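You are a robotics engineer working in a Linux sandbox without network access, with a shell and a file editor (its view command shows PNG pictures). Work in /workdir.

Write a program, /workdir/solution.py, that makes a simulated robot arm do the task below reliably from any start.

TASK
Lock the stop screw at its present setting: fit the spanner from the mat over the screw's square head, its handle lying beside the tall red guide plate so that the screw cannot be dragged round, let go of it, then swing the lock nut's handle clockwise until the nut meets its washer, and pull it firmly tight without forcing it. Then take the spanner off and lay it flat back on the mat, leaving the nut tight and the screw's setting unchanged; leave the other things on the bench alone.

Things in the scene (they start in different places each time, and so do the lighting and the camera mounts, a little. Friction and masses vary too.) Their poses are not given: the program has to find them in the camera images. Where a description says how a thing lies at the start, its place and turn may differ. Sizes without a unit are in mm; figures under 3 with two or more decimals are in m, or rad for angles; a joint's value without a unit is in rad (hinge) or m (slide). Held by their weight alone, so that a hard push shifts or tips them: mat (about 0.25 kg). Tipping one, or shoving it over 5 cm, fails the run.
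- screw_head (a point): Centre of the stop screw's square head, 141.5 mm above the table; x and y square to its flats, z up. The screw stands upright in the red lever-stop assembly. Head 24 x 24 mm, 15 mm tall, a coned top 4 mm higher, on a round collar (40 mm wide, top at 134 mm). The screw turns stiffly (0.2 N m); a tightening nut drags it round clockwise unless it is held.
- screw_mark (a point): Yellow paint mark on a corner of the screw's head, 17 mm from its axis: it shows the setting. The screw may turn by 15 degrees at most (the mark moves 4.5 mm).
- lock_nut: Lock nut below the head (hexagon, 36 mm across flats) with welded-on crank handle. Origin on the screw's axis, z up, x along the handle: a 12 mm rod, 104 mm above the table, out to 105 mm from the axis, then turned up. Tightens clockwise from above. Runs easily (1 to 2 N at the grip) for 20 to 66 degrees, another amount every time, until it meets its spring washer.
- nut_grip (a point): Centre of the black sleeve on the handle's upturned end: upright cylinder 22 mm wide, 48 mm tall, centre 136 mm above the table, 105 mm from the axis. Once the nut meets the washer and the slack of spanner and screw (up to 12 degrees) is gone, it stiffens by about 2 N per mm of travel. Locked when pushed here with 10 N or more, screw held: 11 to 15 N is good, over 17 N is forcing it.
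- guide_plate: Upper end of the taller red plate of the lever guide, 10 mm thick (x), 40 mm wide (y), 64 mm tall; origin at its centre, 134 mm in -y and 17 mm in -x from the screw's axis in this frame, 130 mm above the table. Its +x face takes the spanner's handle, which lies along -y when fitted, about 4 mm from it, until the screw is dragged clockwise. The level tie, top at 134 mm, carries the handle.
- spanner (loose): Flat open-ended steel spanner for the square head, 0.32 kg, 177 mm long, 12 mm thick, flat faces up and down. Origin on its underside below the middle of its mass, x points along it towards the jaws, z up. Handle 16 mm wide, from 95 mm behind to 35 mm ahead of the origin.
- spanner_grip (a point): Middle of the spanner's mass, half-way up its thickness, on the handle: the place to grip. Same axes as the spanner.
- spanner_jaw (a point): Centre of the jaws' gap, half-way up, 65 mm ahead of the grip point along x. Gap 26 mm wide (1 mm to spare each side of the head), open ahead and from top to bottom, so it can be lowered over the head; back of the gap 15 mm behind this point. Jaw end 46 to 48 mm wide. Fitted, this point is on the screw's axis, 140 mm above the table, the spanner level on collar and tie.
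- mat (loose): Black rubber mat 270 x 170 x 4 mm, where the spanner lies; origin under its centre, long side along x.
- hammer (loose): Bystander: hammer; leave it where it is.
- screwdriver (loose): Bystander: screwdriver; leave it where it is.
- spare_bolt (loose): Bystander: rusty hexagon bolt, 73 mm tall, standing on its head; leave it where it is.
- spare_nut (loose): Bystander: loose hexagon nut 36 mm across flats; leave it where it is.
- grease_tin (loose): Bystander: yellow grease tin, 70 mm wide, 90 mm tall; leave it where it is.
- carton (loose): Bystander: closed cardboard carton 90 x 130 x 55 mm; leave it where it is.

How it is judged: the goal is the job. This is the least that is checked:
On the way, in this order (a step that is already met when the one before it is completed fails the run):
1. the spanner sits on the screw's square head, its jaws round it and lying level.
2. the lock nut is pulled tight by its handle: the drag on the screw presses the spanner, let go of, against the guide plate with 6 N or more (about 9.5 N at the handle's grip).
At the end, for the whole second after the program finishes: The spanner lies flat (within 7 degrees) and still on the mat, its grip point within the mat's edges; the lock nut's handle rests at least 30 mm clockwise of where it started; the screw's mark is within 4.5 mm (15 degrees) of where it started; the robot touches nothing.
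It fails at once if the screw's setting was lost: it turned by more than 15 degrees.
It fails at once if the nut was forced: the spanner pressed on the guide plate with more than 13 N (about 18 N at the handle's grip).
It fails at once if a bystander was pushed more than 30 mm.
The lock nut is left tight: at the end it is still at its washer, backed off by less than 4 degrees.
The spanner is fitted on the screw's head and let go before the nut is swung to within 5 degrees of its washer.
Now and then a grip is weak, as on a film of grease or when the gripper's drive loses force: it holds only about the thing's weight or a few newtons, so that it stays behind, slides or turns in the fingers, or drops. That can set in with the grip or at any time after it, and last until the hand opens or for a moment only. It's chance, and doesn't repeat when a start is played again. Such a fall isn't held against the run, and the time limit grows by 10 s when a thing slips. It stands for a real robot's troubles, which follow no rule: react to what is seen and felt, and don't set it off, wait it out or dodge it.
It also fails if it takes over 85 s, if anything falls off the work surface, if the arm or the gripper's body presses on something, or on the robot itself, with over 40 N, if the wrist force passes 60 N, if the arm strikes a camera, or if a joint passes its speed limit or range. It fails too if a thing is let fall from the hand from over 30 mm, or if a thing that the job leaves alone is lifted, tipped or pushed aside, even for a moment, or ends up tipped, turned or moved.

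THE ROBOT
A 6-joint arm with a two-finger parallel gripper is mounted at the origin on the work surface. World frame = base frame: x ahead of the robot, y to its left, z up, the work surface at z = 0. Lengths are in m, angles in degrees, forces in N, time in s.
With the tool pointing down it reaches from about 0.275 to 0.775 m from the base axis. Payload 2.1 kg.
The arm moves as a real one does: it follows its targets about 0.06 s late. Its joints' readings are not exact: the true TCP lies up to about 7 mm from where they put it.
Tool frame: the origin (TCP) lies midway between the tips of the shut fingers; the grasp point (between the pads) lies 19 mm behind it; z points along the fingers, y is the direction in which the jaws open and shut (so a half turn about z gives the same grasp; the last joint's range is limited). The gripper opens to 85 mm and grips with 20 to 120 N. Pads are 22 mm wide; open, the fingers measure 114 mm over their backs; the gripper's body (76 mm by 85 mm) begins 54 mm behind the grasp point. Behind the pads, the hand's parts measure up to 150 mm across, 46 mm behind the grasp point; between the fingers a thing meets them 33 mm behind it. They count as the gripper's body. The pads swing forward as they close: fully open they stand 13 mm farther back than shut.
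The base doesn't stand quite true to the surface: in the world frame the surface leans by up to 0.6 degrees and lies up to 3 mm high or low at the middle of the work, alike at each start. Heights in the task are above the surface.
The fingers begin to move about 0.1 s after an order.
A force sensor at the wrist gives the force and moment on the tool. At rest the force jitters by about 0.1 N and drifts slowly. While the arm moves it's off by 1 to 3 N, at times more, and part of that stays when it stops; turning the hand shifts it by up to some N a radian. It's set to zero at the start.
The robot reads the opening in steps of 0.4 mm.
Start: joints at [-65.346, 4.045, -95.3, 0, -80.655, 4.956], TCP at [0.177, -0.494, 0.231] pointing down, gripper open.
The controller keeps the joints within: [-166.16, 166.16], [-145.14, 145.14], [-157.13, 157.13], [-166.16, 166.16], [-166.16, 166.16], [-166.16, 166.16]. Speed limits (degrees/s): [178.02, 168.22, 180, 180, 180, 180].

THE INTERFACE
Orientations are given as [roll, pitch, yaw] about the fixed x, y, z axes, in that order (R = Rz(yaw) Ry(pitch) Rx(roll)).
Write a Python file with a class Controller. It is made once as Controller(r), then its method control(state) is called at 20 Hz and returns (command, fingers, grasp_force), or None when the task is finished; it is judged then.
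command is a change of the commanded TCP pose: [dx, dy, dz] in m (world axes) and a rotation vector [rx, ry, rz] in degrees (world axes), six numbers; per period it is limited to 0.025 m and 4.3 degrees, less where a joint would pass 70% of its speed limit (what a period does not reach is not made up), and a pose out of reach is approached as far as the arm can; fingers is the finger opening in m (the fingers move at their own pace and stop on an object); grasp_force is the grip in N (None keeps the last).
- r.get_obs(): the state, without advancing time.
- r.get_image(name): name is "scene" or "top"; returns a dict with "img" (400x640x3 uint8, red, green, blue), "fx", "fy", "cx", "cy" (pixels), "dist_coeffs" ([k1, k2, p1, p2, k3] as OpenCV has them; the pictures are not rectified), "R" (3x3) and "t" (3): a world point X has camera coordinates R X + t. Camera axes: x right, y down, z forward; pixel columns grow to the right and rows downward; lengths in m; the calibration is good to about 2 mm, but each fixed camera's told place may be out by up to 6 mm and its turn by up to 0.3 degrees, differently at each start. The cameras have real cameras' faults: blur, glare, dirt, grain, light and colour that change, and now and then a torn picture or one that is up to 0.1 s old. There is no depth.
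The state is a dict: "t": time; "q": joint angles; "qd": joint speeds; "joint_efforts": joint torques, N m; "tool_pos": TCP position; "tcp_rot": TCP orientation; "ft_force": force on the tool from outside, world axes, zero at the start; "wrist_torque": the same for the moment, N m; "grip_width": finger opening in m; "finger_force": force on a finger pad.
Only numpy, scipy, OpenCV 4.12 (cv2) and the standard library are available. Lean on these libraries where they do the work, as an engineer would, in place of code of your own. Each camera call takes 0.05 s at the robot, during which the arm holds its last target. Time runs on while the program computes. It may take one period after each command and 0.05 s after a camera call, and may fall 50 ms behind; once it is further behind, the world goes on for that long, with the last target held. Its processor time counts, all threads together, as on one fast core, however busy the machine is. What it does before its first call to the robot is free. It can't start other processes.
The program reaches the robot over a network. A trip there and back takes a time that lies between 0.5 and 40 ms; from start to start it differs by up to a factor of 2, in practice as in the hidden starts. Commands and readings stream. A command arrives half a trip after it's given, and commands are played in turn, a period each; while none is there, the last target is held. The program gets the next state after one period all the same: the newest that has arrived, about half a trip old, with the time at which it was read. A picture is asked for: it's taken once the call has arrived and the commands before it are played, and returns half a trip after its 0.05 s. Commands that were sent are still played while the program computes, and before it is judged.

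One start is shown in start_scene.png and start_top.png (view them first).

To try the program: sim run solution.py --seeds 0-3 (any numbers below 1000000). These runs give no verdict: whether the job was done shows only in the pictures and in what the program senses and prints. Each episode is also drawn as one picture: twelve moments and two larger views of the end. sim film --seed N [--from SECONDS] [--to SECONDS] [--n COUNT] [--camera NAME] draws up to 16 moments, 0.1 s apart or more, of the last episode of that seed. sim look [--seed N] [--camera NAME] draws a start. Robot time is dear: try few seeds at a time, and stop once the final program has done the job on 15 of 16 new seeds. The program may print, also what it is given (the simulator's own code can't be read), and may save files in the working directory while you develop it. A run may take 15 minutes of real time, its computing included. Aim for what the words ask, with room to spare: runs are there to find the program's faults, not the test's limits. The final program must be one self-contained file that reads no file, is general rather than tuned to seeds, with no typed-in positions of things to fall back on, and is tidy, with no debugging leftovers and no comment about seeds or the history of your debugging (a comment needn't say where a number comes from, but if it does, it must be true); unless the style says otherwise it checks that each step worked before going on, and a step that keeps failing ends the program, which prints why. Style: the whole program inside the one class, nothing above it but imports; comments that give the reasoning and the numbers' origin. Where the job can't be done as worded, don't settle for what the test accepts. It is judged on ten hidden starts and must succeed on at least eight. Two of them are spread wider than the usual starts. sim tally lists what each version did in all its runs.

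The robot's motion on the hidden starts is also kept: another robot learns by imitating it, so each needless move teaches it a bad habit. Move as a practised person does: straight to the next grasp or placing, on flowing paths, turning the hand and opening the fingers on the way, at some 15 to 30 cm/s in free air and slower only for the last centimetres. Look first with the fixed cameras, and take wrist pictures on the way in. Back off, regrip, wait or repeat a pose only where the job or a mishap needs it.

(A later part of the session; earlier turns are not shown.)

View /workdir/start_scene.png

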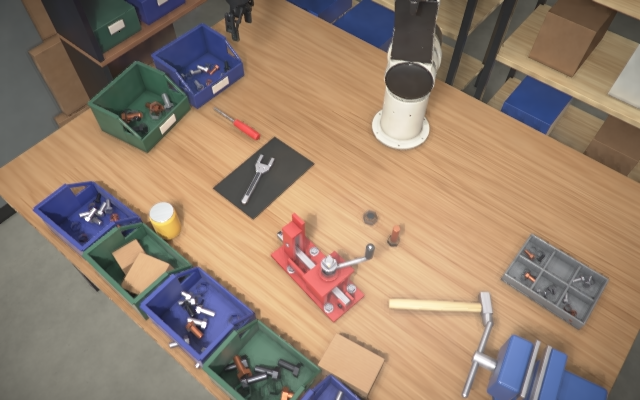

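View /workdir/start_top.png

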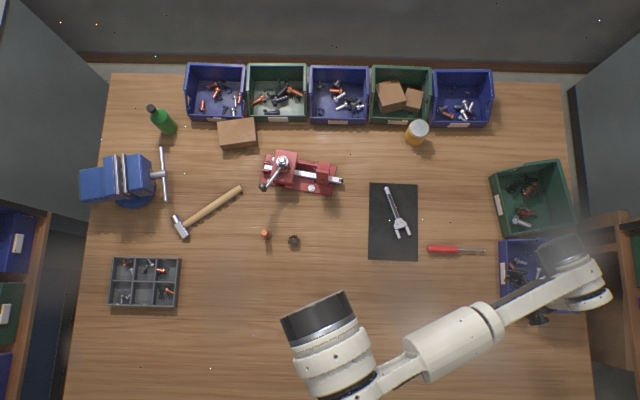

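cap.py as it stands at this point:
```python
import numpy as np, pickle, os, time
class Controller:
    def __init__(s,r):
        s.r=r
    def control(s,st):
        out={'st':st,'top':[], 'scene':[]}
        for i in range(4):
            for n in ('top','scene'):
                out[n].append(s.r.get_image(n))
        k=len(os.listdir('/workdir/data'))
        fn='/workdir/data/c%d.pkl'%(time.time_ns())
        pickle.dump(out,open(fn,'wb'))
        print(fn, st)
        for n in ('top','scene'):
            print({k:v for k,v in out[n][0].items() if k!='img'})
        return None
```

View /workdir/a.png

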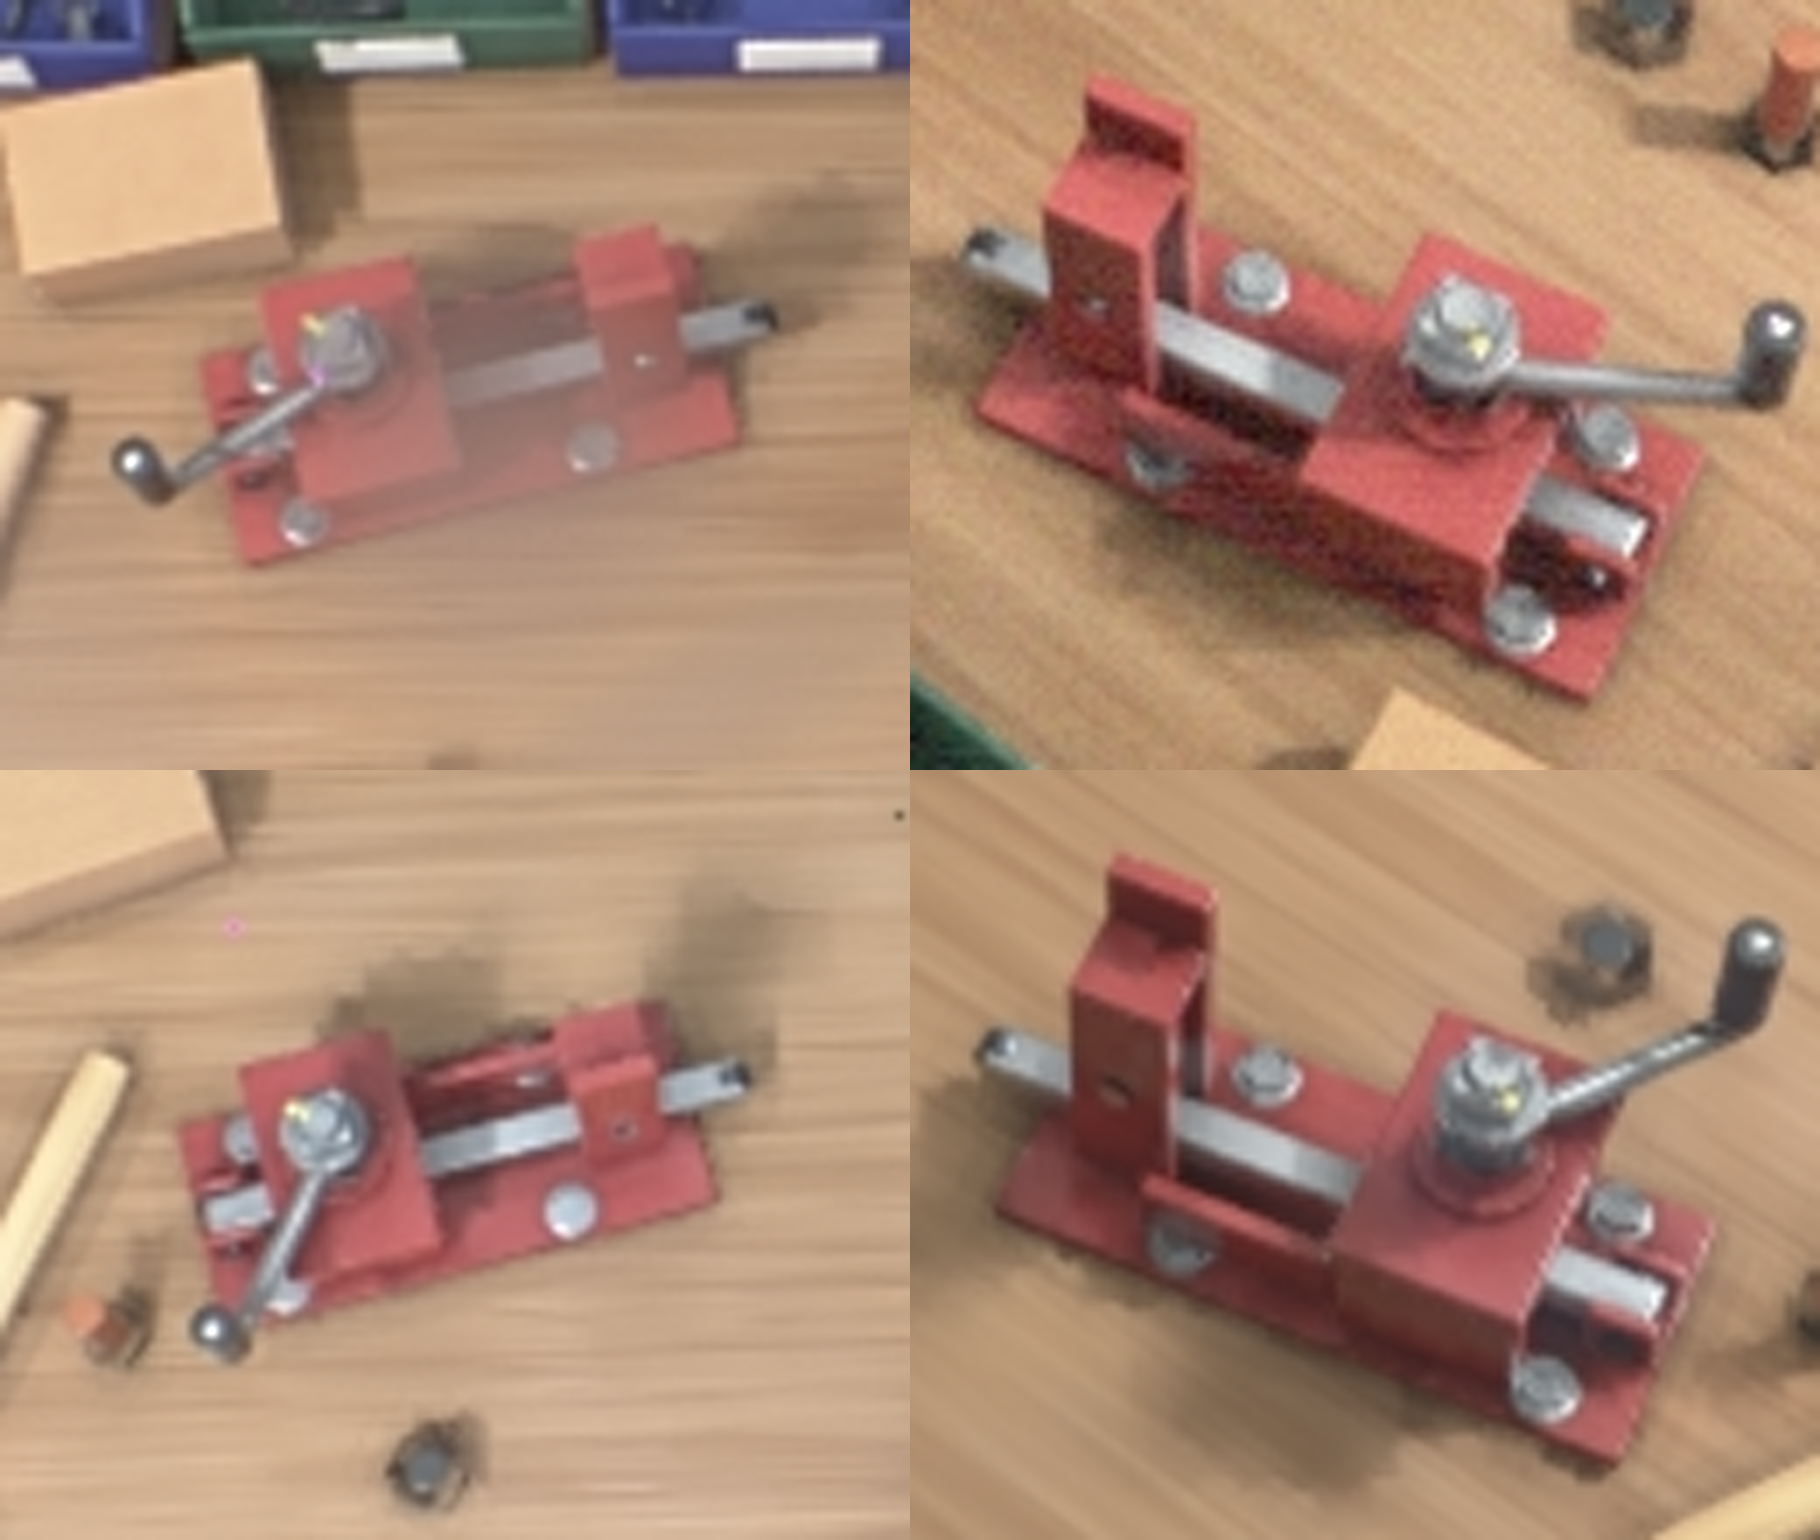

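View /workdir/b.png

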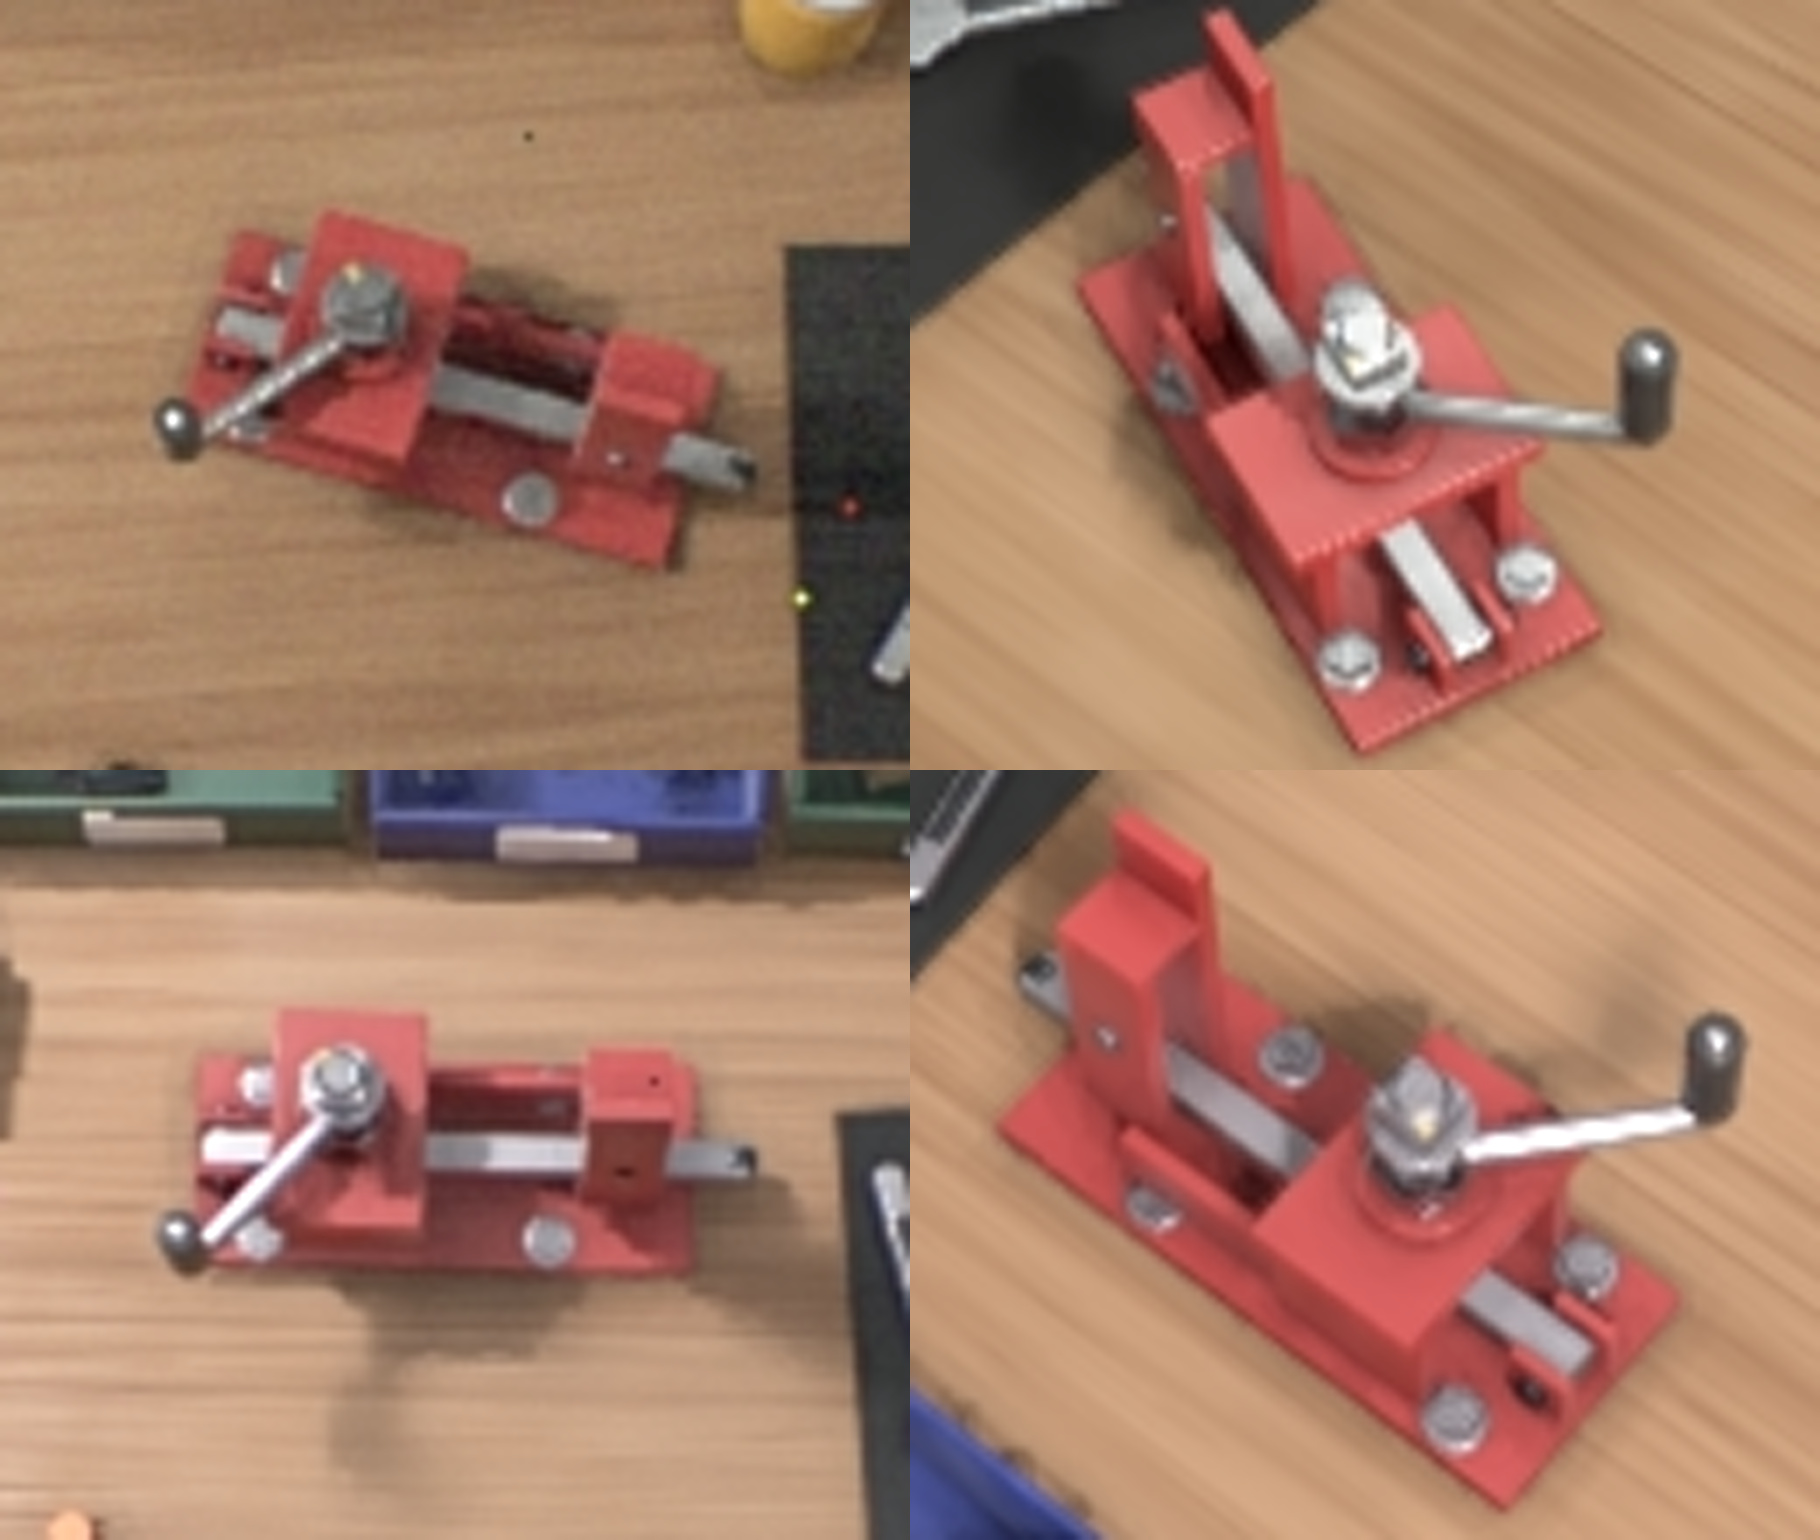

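```bash
cd /workdir; cat > ba.py <<'E'
import pickle,cv2,numpy as np
from scipy.optimize import least_squares
O={}
def add(s,n,off,org,**k):
    O[s,n]={a:((np.array(p)-off+.5)/7-.5+org) for a,p in k.items()}
add(0,'scene',(910,0),(270,220),b_pm=(978,408),b_pp=(1590,692),b_mp=(1705,455),r_mm=(1428,235),r_mp=(1610,315),r_pp=(1492,542),r_pm=(1305,460),g_mm=(1095,72),g_mp=(1197,115),t_pm=(1045,203),t_pp=(1143,245),h_00=(1462,305))
add(1,'scene',(910,770),(283,188),b_pm=(997,1205),b_pp=(1617,1455),b_mp=(1717,1222),r_mm=(1446,1010),r_pp=(1522,1320),r_pm=(1335,1245),g_mm=(1117,852),g_mp=(1217,890),t_pm=(1070,985),t_pp=(1170,1022),h_00=(1494,1068))
add(2,'scene',(910,0),(235,157),b_pm=(1080,278),b_pp=(1360,748),b_mp=(1603,625),b_mm=(1305,178),r_mm=(1452,303),r_mp=(1545,443),r_pp=(1297,563),r_pm=(1207,418),g_mm=(1225,8),g_mp=(1273,82),t_pm=(1133,97),t_pp=(1182,170))
add(3,'scene',(910,770),(243,197),b_pm=(1000,1125),b_pp=(1507,1503),b_mp=(1680,1295),r_mm=(1437,1025),r_pp=(1410,1342),r_pm=(1255,1222),g_mm=(1125,810),g_mp=(1210,868),t_pm=(1057,922),t_pp=(1140,982))
add(0,'top',(0,0),(210,117),b_mp=(250,565),b_mm=(742,440),b_pp=(198,357),b_pm=(692,243),r_pp=(260,292),r_pm=(412,255),r_mm=(458,467),r_mp=(303,503),t_pp=(575,242),t_pm=(657,224))
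add(1,'top',(0,770),(222,148),b_pp=(178,1125),b_mm=(718,1197),r_pp=(240,1068),r_pm=(388,1028),r_mm=(442,1240),t_pp=(555,1020),t_pm=(637,1000))
add(2,'top',(0,0),(275,135),b_pp=(235,230),b_mm=(667,568),b_pm=(720,370),r_pp=(325,210),r_pm=(470,250),r_mm=(405,455),t_pp=(612,330))
add(3,'top',(0,770),(257,110),b_pp=(197,1055),b_mm=(695,1272),r_pp=(278,1010),r_pm=(427,1013),r_mm=(420,1225),t_pp=(587,1050),t_pm=(672,1052),h_00=(340,1075))
D={s:pickle.load(open(f'data/s{s}.pkl','rb')) for s in range(4)}
def pt(k,g):
    bx,by0,by1,bz,rx,ry,rz,tx=g
    a,(i,j)=k[0],k[2:]
    sx=1 if i=='p' else -1
    if a=='b': return [sx*bx,by1 if j=='p' else by0,bz]
    if a=='r': return [sx*rx,ry if j=='p' else -ry,rz]
    if a=='g': return [-22,-114 if j=='p' else -154,162]
    if a=='t': return [tx,-114 if j=='p' else -154,134]
    return [0,0,153]
def res(p):
    g=p[:8];r=[]
    for i,((s,n),o) in enumerate(O.items()):
        x,y,z,a=p[8+4*i:12+4*i];c=D[s][n][0]
        P=np.array([pt(k,g) for k in o],float)
        R=np.array([[np.cos(a),-np.sin(a),0],[np.sin(a),np.cos(a),0],[0,0,1]])
        W=(P@R.T+[x,y,z])/1000
        uv=cv2.projectPoints(W,cv2.Rodrigues(c['R'])[0],c['t'],np.array([[c['fx'],0,c['cx']],[0,c['fy'],c['cy']],[0,0,1]]),c['dist_coeffs'])[0][:,0]
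        r+=list((uv-np.array(list(o.values()))).ravel());r.append(z/10)
    return np.array(r)
p0=np.r_[55,-170,70,10,50,35,75,22,np.tile([550,100,0,0],8)]
f=least_squares(res,p0);print(f.x[:8].round(1),np.std(f.fun))
for k,v in zip(O,f.x[8:].reshape(-1,4)):print(k,v[:3].round(1),np.degrees(v[3]).round(2))
for n in('top','scene'):
  for s in range(4):c=D[s][n][0];print(n,-c['R'].T@c['t'])
E
python3 ba.py
cat > v3.py <<'E'
import pickle,cv2,numpy as np
def proj(c,W): return cv2.projectPoints(W.reshape(-1,3),cv2.Rodrigues(c['R'])[0],c['t'],np.array([[c['fx'],0,c['cx']],[0,c['fy'],c['cy']],[0,0,1]]),c['dist_coeffs'])[0][:,0]
C={0:(380,180),1:(395,200),2:(417,207),3:(392,190)}
rows=[]
for s in range(4):
    d=pickle.load(open(f'data/s{s}.pkl','rb'));c=d['top'][0]
    o=-c['R'].T@c['t'];v=c['R'].T@np.array([(C[s][0]-c['cx'])/c['fx'],(C[s][1]-c['cy'])/c['fy'],1]);p=o+v*(0.016-o[2])/v[2];print(p)
    g=np.arange(-110,110,.5)/1000
    X,Y=np.meshgrid(-g,-g,indexing='ij');W=np.stack([X+p[0],Y+p[1],X*0+.016],-1)
    r=[]
    for n in('top','scene'):
        im=np.mean([k['img'] for k in d[n]],0).astype(np.uint8)
        m=proj(d[n][0],W).reshape(440,440,2).astype(np.float32)
        r.append(cv2.remap(im,m,None,cv2.INTER_CUBIC))
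    rows.append(np.vstack(r))
cv2.imwrite('a.png',np.hstack(rows)[...,::-1])
E
python3 v3.py
```

View /workdir/a.png

```text
[  53.5 -171.5   81.5   10.3   52.5   36.3   87.3   20.4] 0.37296987213633326
(0, 'scene') [579.7 208.   -3.8] 13.09
(1, 'scene') [493.5 190.6  -4.9] 13.14
(2, 'scene') [549.2  -1.8  -1.9] -21.8
(3, 'scene') [610.   95.5  -2.5] 0.03
(0, 'top') [592.7 207.5   4.3] 13.1
(1, 'top') [485.2 195.5   0.6] 13.12
(2, 'top') [553.2 -12.3   4.1] -21.79
(3, 'top') [607.9  90.4   2.2] -0.19
top [0.2003265  0.00398738 1.33154024]
top [0.18274244 0.01458262 1.35252308]
top [0.19415208 0.03154367 1.35785658]
top [0.20717829 0.01474643 1.35883341]
scene [1.05110157 0.49723231 1.26252796]
scene [1.0540374  0.47577715 1.22418715]
scene [1.07046261 0.50337391 1.24836236]
scene [1.06968168 0.48793456 1.24965102]
[ 0.57147937 -0.19575837  0.016     ]
[ 0.49201894 -0.23146681  0.016     ]
[ 0.45497153 -0.3213402   0.016     ]
[ 0.52406346 -0.20971583  0.016     ]
```

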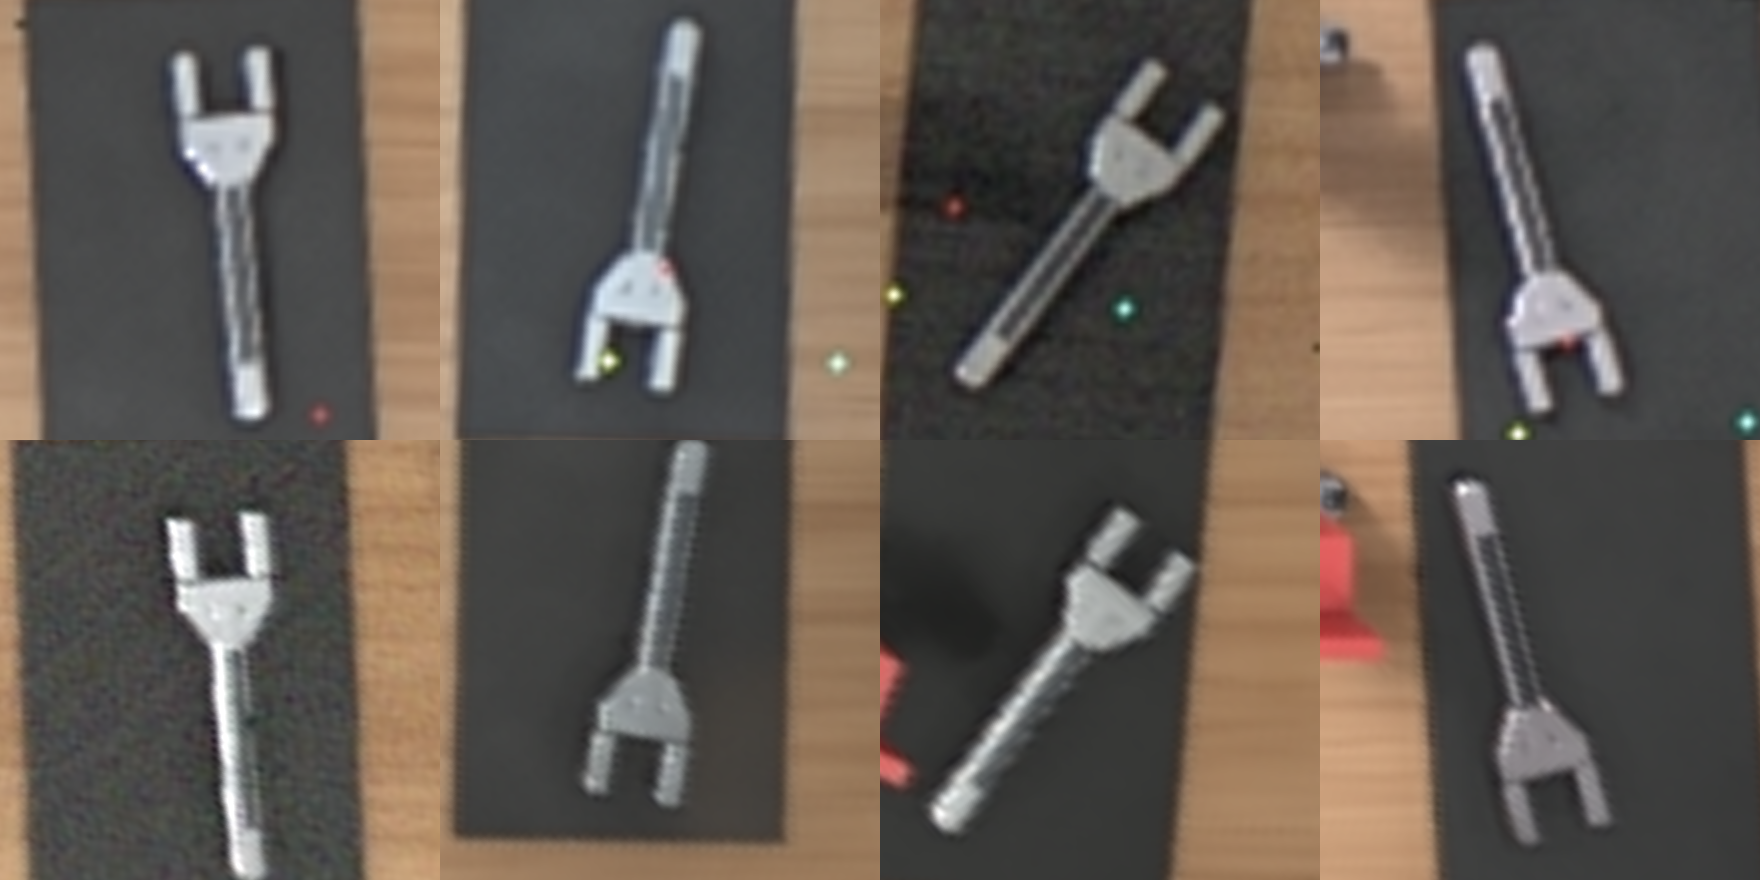

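```bash
cd /workdir; cat > cap.py <<'E'
import pickle, time
class Controller:
    def __init__(s,r):
        s.r=r
    def control(s,st):
        out={'st':st,'top':[], 'scene':[]}
        for i in range(3):
            for n in ('top','scene'):
                out[n].append(s.r.get_image(n))
        fn='/workdir/data/c%d.pkl'%(time.time_ns())
        pickle.dump(out,open(fn,'wb'))
        print('FILE',fn)
        return None
E
sim run cap.py --seeds 4-15 | awk '/^seed/{s=$2;sub(":","",s)} /FILE/{system("mv "$2" data/s"s".pkl")}'; ls data
python3 - <<'E'
import pickle,cv2,numpy as np
ims=[pickle.load(open(f'/workdir/data/s{s}.pkl','rb')) for s in range(4,16)]
t=[np.hstack([d['top'][0]['img'][80:300,150:500],d['scene'][0]['img'][120:340,150:450]]) for d in ims]
cv2.imwrite('/workdir/a.png',np.vstack([np.hstack(t[i:i+3]) for i in range(0,12,3)])[...,::-1])
E
```

View /workdir/a.png

```text
s0.pkl
s1.pkl
s10.pkl
s11.pkl
s12.pkl
s13.pkl
s14.pkl
s15.pkl
s2.pkl
s3.pkl
s4.pkl
s5.pkl
s6.pkl
s7.pkl
s8.pkl
s9.pkl
```

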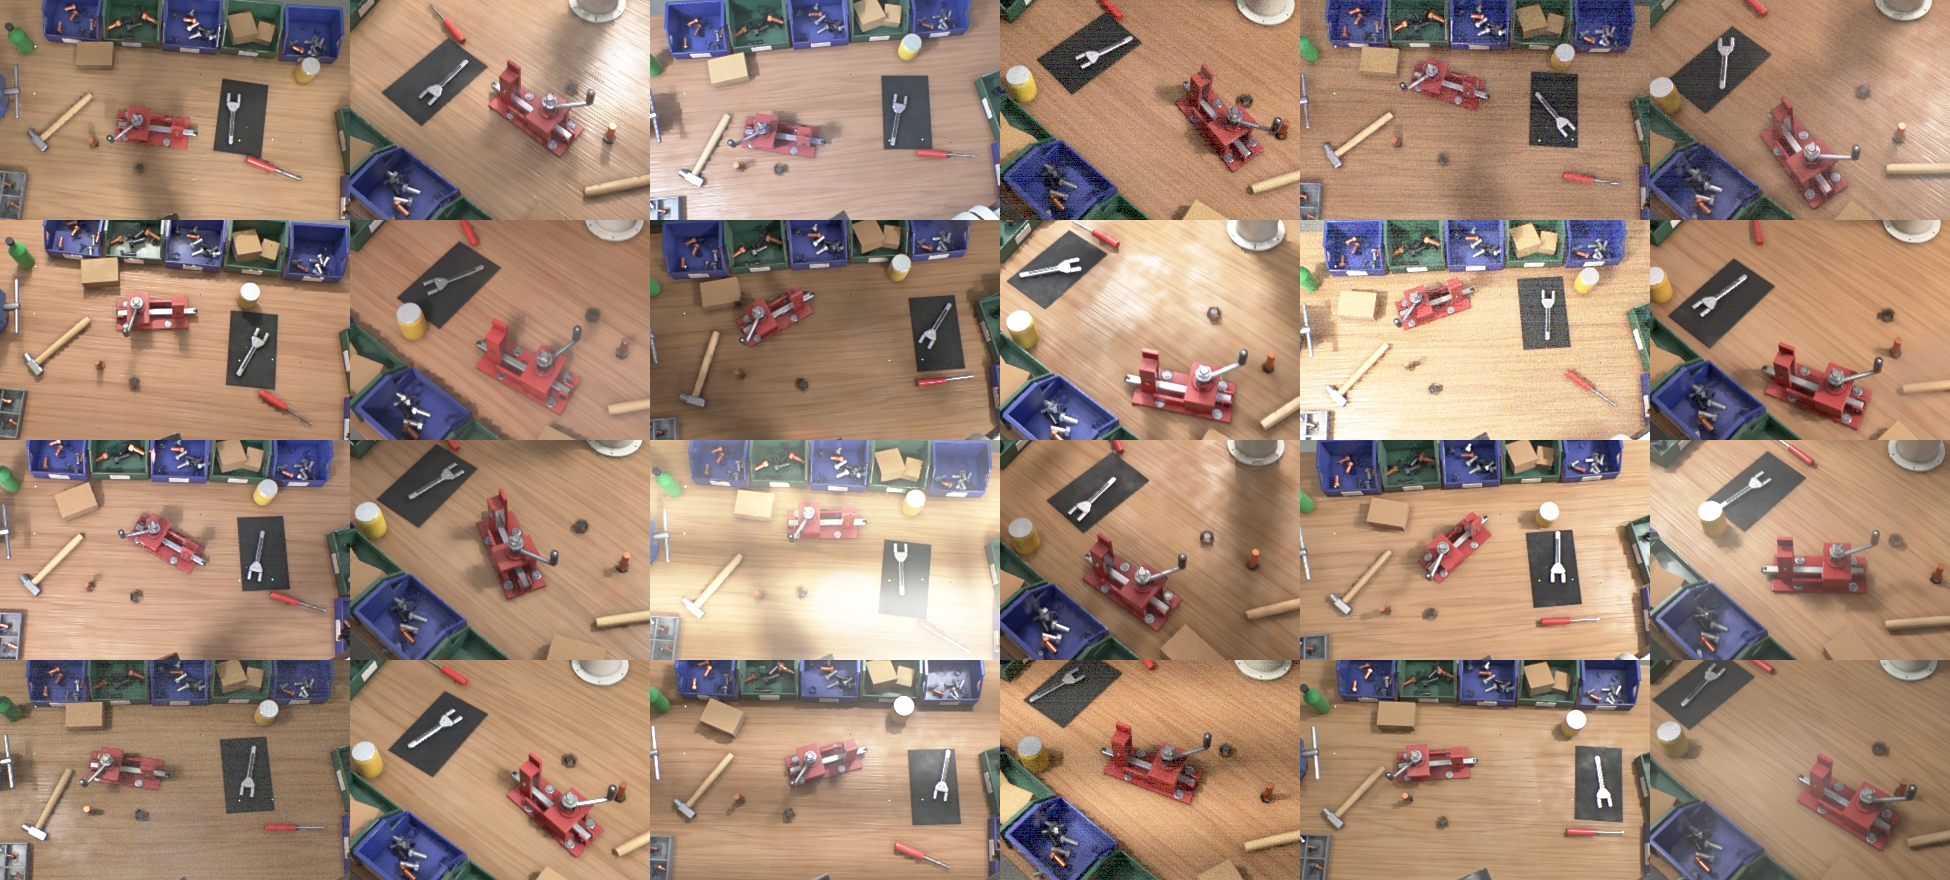

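```bash
cd /workdir; cat > vis.py <<'E'
import itertools, pickle, time, cv2, numpy as np
from scipy.optimize import minimize
def view(shots):
    c=shots[0]
    K=np.array([[c['fx'],0,c['cx']],[0,c['fy'],c['cy']],[0,0,1]])
    img=np.median(np.stack([s['img'] for s in shots]),0).astype(np.float32)
    img=cv2.undistort(img,K,np.asarray(c['dist_coeffs']))
    return dict(img=img,P=K@np.c_[c['R'],c['t']]*[1,1,1,1000],eye=-1000*c['R'].T@c['t'])
def project(v,X):
    h=X@v['P'][:,:3].T+v['P'][:,3]
    return h[...,:2]/h[...,2:]
def rz(a):
    c,s=np.cos(np.radians(a)),np.sin(np.radians(a));return np.array([[c,-s,0],[s,c,0],[0,0,1]])
def place(X,p): return X@rz(p[3]).T+p[:3]
def plan(v,f,z,x0,y0,nx,ny,res):
    H=v['P']@np.array([[res,0,x0],[0,res,y0],[0,0,z],[0,0,1]])
    return cv2.warpPerspective(f,H,(nx,ny),flags=cv2.INTER_LINEAR|cv2.WARP_INVERSE_MAP,borderMode=cv2.BORDER_REPLICATE)
def back(v,uv,z):
    d=np.linalg.solve(v['P'][:,:3],[uv[0],uv[1],1]);return v['eye']+d*(z-v['eye'][2])/d[2]
def redness(im):
    im=cv2.GaussianBlur(im,(0,0),1);r,g,b=cv2.split(im)
    return np.clip((r-2*g+b)/(r+g+b+30),0,.25)
def boxes(g):
    bx,by0,by1,bz,rx,ry,rz_,rt,tx=g
    return np.array([[-bx,by0,0,bx,by1,bz],[-rx,-ry,rz_-rt,rx,ry,rz_],[-22,-154,bz,-12,-114,162],[12,-154,bz,tx,-114,134],[-12,-154,126,12,-114,134],
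     [-46,-30,bz,-34,30,rz_-rt],[34,-30,bz,46,30,rz_-rt],[24,-114,bz,32,-30,45],[-8,-195,30,8,72,46],[-17,-17,rz_,17,17,149]],float)
G=np.array([53.5,-171.5,81.5,10.3,52.5,36.3,87.3,14,21])
def corners(b): return np.array(list(itertools.product(*b.reshape(2,3).T)))
def coarse(vs,B):
    reds=[redness(v['img']) for v in vs]
    m=sum(plan(v,r,40,250,-500,60,110,10) for v,r in zip(vs,reds))
    m=cv2.GaussianBlur(m,(0,0),4)-cv2.GaussianBlur(m,(0,0),12)
    j,i=np.unravel_index(m.argmax(),m.shape);c=np.array([250+10*i,-500+10*j,0.])
    C=np.array([corners(b) for b in B]);best=(-9,)
    for a in range(-180,180,6):
        p=np.r_[c+rz(a)@[0,45,0],a];tot=0;ps=[]
        for v,r in zip(vs,reds):
            u=np.round(project(v,c+[0,0,40])).astype(int)
            T=np.zeros((120,120),np.uint8)
            uv=project(v,place(C,p))-u+60
            for k in (0,8,7,5,6,1,2,3,4,9):
                cv2.fillConvexPoly(T,cv2.convexHull((uv[k]*16).astype(np.int32)),0 if k>7 else 1,shift=4)
            s=cv2.matchTemplate(cv2.getRectSubPix(r,(151,151),tuple(map(float,u))),T.astype(np.float32),cv2.TM_CCOEFF_NORMED)
            _,mx,_,l=cv2.minMaxLoc(s);tot+=mx
            q=back(v,project(v,p[:3]+[0,0,60])+np.array(l)-15,60);ps.append(np.array([q[0],q[1],0,a]))
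        if tot>best[0]:best=(tot,ps)
    return best
def edges(B,n=None):
    P=[];D=[]
    for bi,b in enumerate(B[:5]):
        c=corners(b);c0=corners(boxes(G)[bi])
        for i,k in itertools.product(range(8),(1,2,4)):
            if not i&k:
                if bi==0 and not (i&1): continue
                if bi==4 and not(i&1 and k==4): continue
                if bi==3 and k==2 and i==1: continue
                if bi==1 and not i&1: continue
                L=np.linalg.norm(c0[i+k]-c0[i]);t=(np.arange(int(L/3))+.5)/int(L/3)
                d=c[i+k]-c[i];P.append(c[i]+t[:,None]*d);D.append(np.tile(d/np.linalg.norm(d),(len(t),1)))
    a=np.linspace(0,2*np.pi,40,endpoint=False)
    P.append(np.c_[20*np.cos(a),20*np.sin(a),0*a+134]);D.append(np.c_[-np.sin(a),np.cos(a),0*a])
    return np.vstack(P),np.vstack(D)
def visible(P,eye,B):
    d=(eye-P)[:,None];t0=(B[:,:3]+.3-P[:,None])/d;t1=(B[:,3:]-.3-P[:,None])/d
    lo=np.minimum(t0,t1).max(2);hi=np.maximum(t0,t1).min(2)
    return ~((hi>np.maximum(lo,0)).any(1))
def grads(v,sig):
    im=cv2.GaussianBlur(v['img'],(0,0),sig)@np.array([[.33,1,0],[.33,-1,.5],[.33,0,-.5]],np.float32)
    return cv2.Sobel(im,-1,1,0,ksize=1),cv2.Sobel(im,-1,0,1,ksize=1)
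def score(v,g,P,D,p):
    uv=project(v,place(P,p));t=project(v,place(P+D,p))-uv;t/=np.linalg.norm(t,axis=1)[:,None]
    m=uv[None].astype(np.float32)
    e=cv2.remap(g[0],m,None,cv2.INTER_CUBIC)[0]*t[:,1:]-cv2.remap(g[1],m,None,cv2.INTER_CUBIC)[0]*t[:,:1]
    return np.mean(np.sqrt(np.linalg.norm(e,axis=1)+3))
def refine(v,p,B,sigs=(1.5,.7)):
    P,D=edges(B);ok=visible(P,(v['eye']-p[:3])@rz(p[3]),B)
    for s in sigs:
        g=grads(v,s)
        f=minimize(lambda x:-score(v,g,P[ok],D[ok],np.array([x[0],x[1],p[2],x[2]])),p[[0,1,3]],method='Nelder-Mead',options=dict(initial_simplex=p[[0,1,3]]+np.vstack([np.zeros(3),np.diag([2,2,1])*s]),xatol=.05,fatol=1e-3))
        p=np.array([f.x[0],f.x[1],p[2],f.x[2]])
    return p,ok,g,-f.fun
if __name__=='__main__':
    A=[]
    for s in range(16):
        d=pickle.load(open(f'data/s{s}.pkl','rb'));t=time.process_time()
        vs=[view(d[n][:3]) for n in('top','scene')];t1=time.process_time()
        tot,ps=coarse(vs,boxes(G));t2=time.process_time()
        r=[refine(v,p,boxes(G)) for v,p in zip(vs,ps)]
        print(s,round(tot,2),ps[0].round(),ps[1].round(),r[0][0].round(1),r[1][0].round(1),np.round([t1-t,t2-t1,time.process_time()-t2],2))
        A+=[[v,*k] for v,k in zip(vs,r)]
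    g=G.copy()
    for it in range(5):
        def f(g):
            P,D=edges(boxes(np.r_[g[:7],14,g[7]]));return -np.mean([score(v,gr,P[ok],D[ok],p) for v,p,ok,gr,_ in A])
        x=minimize(f,np.r_[g[:7],g[8]],method='L-BFGS-B',options=dict(eps=.2,maxiter=15)).x;g=np.r_[x[:7],14,x[7]]
        for a in A:a[1:]=refine(a[0],a[1],boxes(g),(.7,))
        print(g.round(1),f(x))
    print(np.array([A[i][1]-A[i+1][1] for i in range(0,32,2)]).round(2))
    T=[]
    for v,p,ok,gr,_ in A[:12]:
        P,D=edges(boxes(g));u=project(v,place(np.array([0,-45,60.]),p)).round().astype(int)-60
        im=cv2.resize(v['img'][u[1]:u[1]+120,u[0]:u[0]+120].astype(np.uint8),None,fx=4,fy=4,interpolation=cv2.INTER_CUBIC)
        for q in (project(v,place(P[ok],p))-u+.5)*4-.5:im[int(round(q[1])),int(round(q[0]))]=(0,255,0)
        T.append(im)
    cv2.imwrite('a.png',np.vstack([np.hstack(T[i:i+4]) for i in(0,4,8)])[...,::-1])
E
python3 vis.py
```

View /workdir/a.png

```text
0 1.51 [593. 210.   0.  12.] [584. 211.   0.  12.] [594.6 209.1   0.   13. ] [583.1 209.8   0.   13. ] [0.07 0.14 0.06]
1 1.75 [486. 197.   0.  12.] [498. 191.   0.  12.] [483.5 196.6   0.   13.4] [496.3 192.1   0.   13.2] [0.07 0.14 0.06]
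2 1.75 [555. -12.   0. -24.] [549.  -5.   0. -24.] [554.  -11.    0.  -21.4] [552.5  -1.3   0.  -22.4] [0.07 0.15 0.06]
3 1.65 [606.  90.   0.   0.] [611.  95.   0.   0.] [606.9  90.6   0.    0.8] [614.4  97.5   0.   -0.8] [0.08 0.15 0.05]
4 1.76 [468. 140.   0.   0.] [469. 144.   0.   0.] [470.  141.3   0.   -2.5] [472.7 143.6   0.   -2.3] [0.07 0.14 0.05]
5 1.75 [463. 205.   0. -12.] [464. 203.   0. -12.] [463.9 203.4   0.  -13.7] [467.3 203.    0.  -13.5] [0.07 0.14 0.06]
6 1.57 [647. 145.   0. -18.] [657. 146.   0. -18.] [645.6 142.3   0.  -16.4] [655.6 146.8   0.  -16.5] [0.07 0.13 0.06]
7 1.19 [ 599.   46.    0. -174.] [ 603.   17.    0. -174.] [ 609.2   30.     0.  -164.9] [ 604.8   18.8    0.  -173.5] [0.06 0.14 0.07]
8 1.67 [586. 200.   0.  24.] [597. 202.   0.  24.] [587.3 198.1   0.   25. ] [595.8 201.6   0.   24.4] [0.06 0.14 0.05]
9 1.62 [639. 195.   0.  18.] [634. 201.   0.  18.] [638.9 193.9   0.   18. ] [634.6 200.5   0.   17.2] [0.07 0.13 0.05]
10 1.75 [566.  68.   0. -30.] [569.  74.   0. -30.] [565.3  67.7   0.  -28.9] [571.   76.4   0.  -28.4] [0.07 0.14 0.06]
11 1.45 [629.  82.   0.   6.] [636.  83.   0.   6.] [631.4  84.8   0.    3.8] [638.1  83.5   0.    3.6] [0.07 0.15 0.06]
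12 1.73 [522. 103.   0.  42.] [529. 102.   0.  42.] [523.1 102.6   0.   40.9] [530.5 103.3   0.   39.5] [0.07 0.15 0.06]
13 1.71 [544. 234.   0.  -6.] [540. 234.   0.  -6.] [543.9 231.    0.   -8. ] [541.1 232.2   0.   -8.6] [0.08 0.15 0.06]
14 1.71 [534.  52.   0.  18.] [538.  57.   0.  18.] [531.6  54.    0.   18.3] [541.2  57.9   0.   15.9] [0.08 0.15 0.05]
15 1.74 [535. 224.   0.   6.] [539. 222.   0.   6.] [534.2 221.1   0.    4.2] [539.4 223.5   0.    5.7] [0.07 0.16 0.06]
[  54.  -171.4   82.    11.7   53.9   37.4   86.4   14.    21. ] -5.761202868883434
[  54.  -171.4   82.    11.7   53.9   37.4   86.4   14.    21. ] -5.761291323148828
[  54.  -171.4   82.    11.7   53.9   37.4   86.4   14.    21. ] -5.76134735535933
[  54.  -171.4   82.    11.7   53.9   37.4   86.4   14.    21. ] -5.761363491950297
[  54.  -171.4   82.    11.7   53.9   37.4   86.4   14.    21. ] -5.761364457054366
[[ 11.58  -0.81   0.     0.1 ]
 [-12.13   4.65   0.     0.1 ]
 [  2.17  -9.75   0.     0.75]
 [ -6.84  -6.44   0.     1.03]
 [ -2.41  -2.55   0.    -0.33]
 [ -2.77   0.56   0.    -0.31]
 [ -9.95  -4.54   0.     0.27]
 [  7.95  11.25   0.    10.15]
 [ -8.36  -3.08   0.     0.52]
 [  4.35  -6.77   0.     0.52]
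 [ -6.33  -8.23   0.    -0.24]
 [ -6.55   1.44   0.     0.13]
 [ -8.28  -0.87   0.     1.65]
 [  3.93  -1.06   0.     0.07]
 [ -6.24  -2.8    0.     0.86]
 [ -4.83  -2.35   0.    -1.57]]
```

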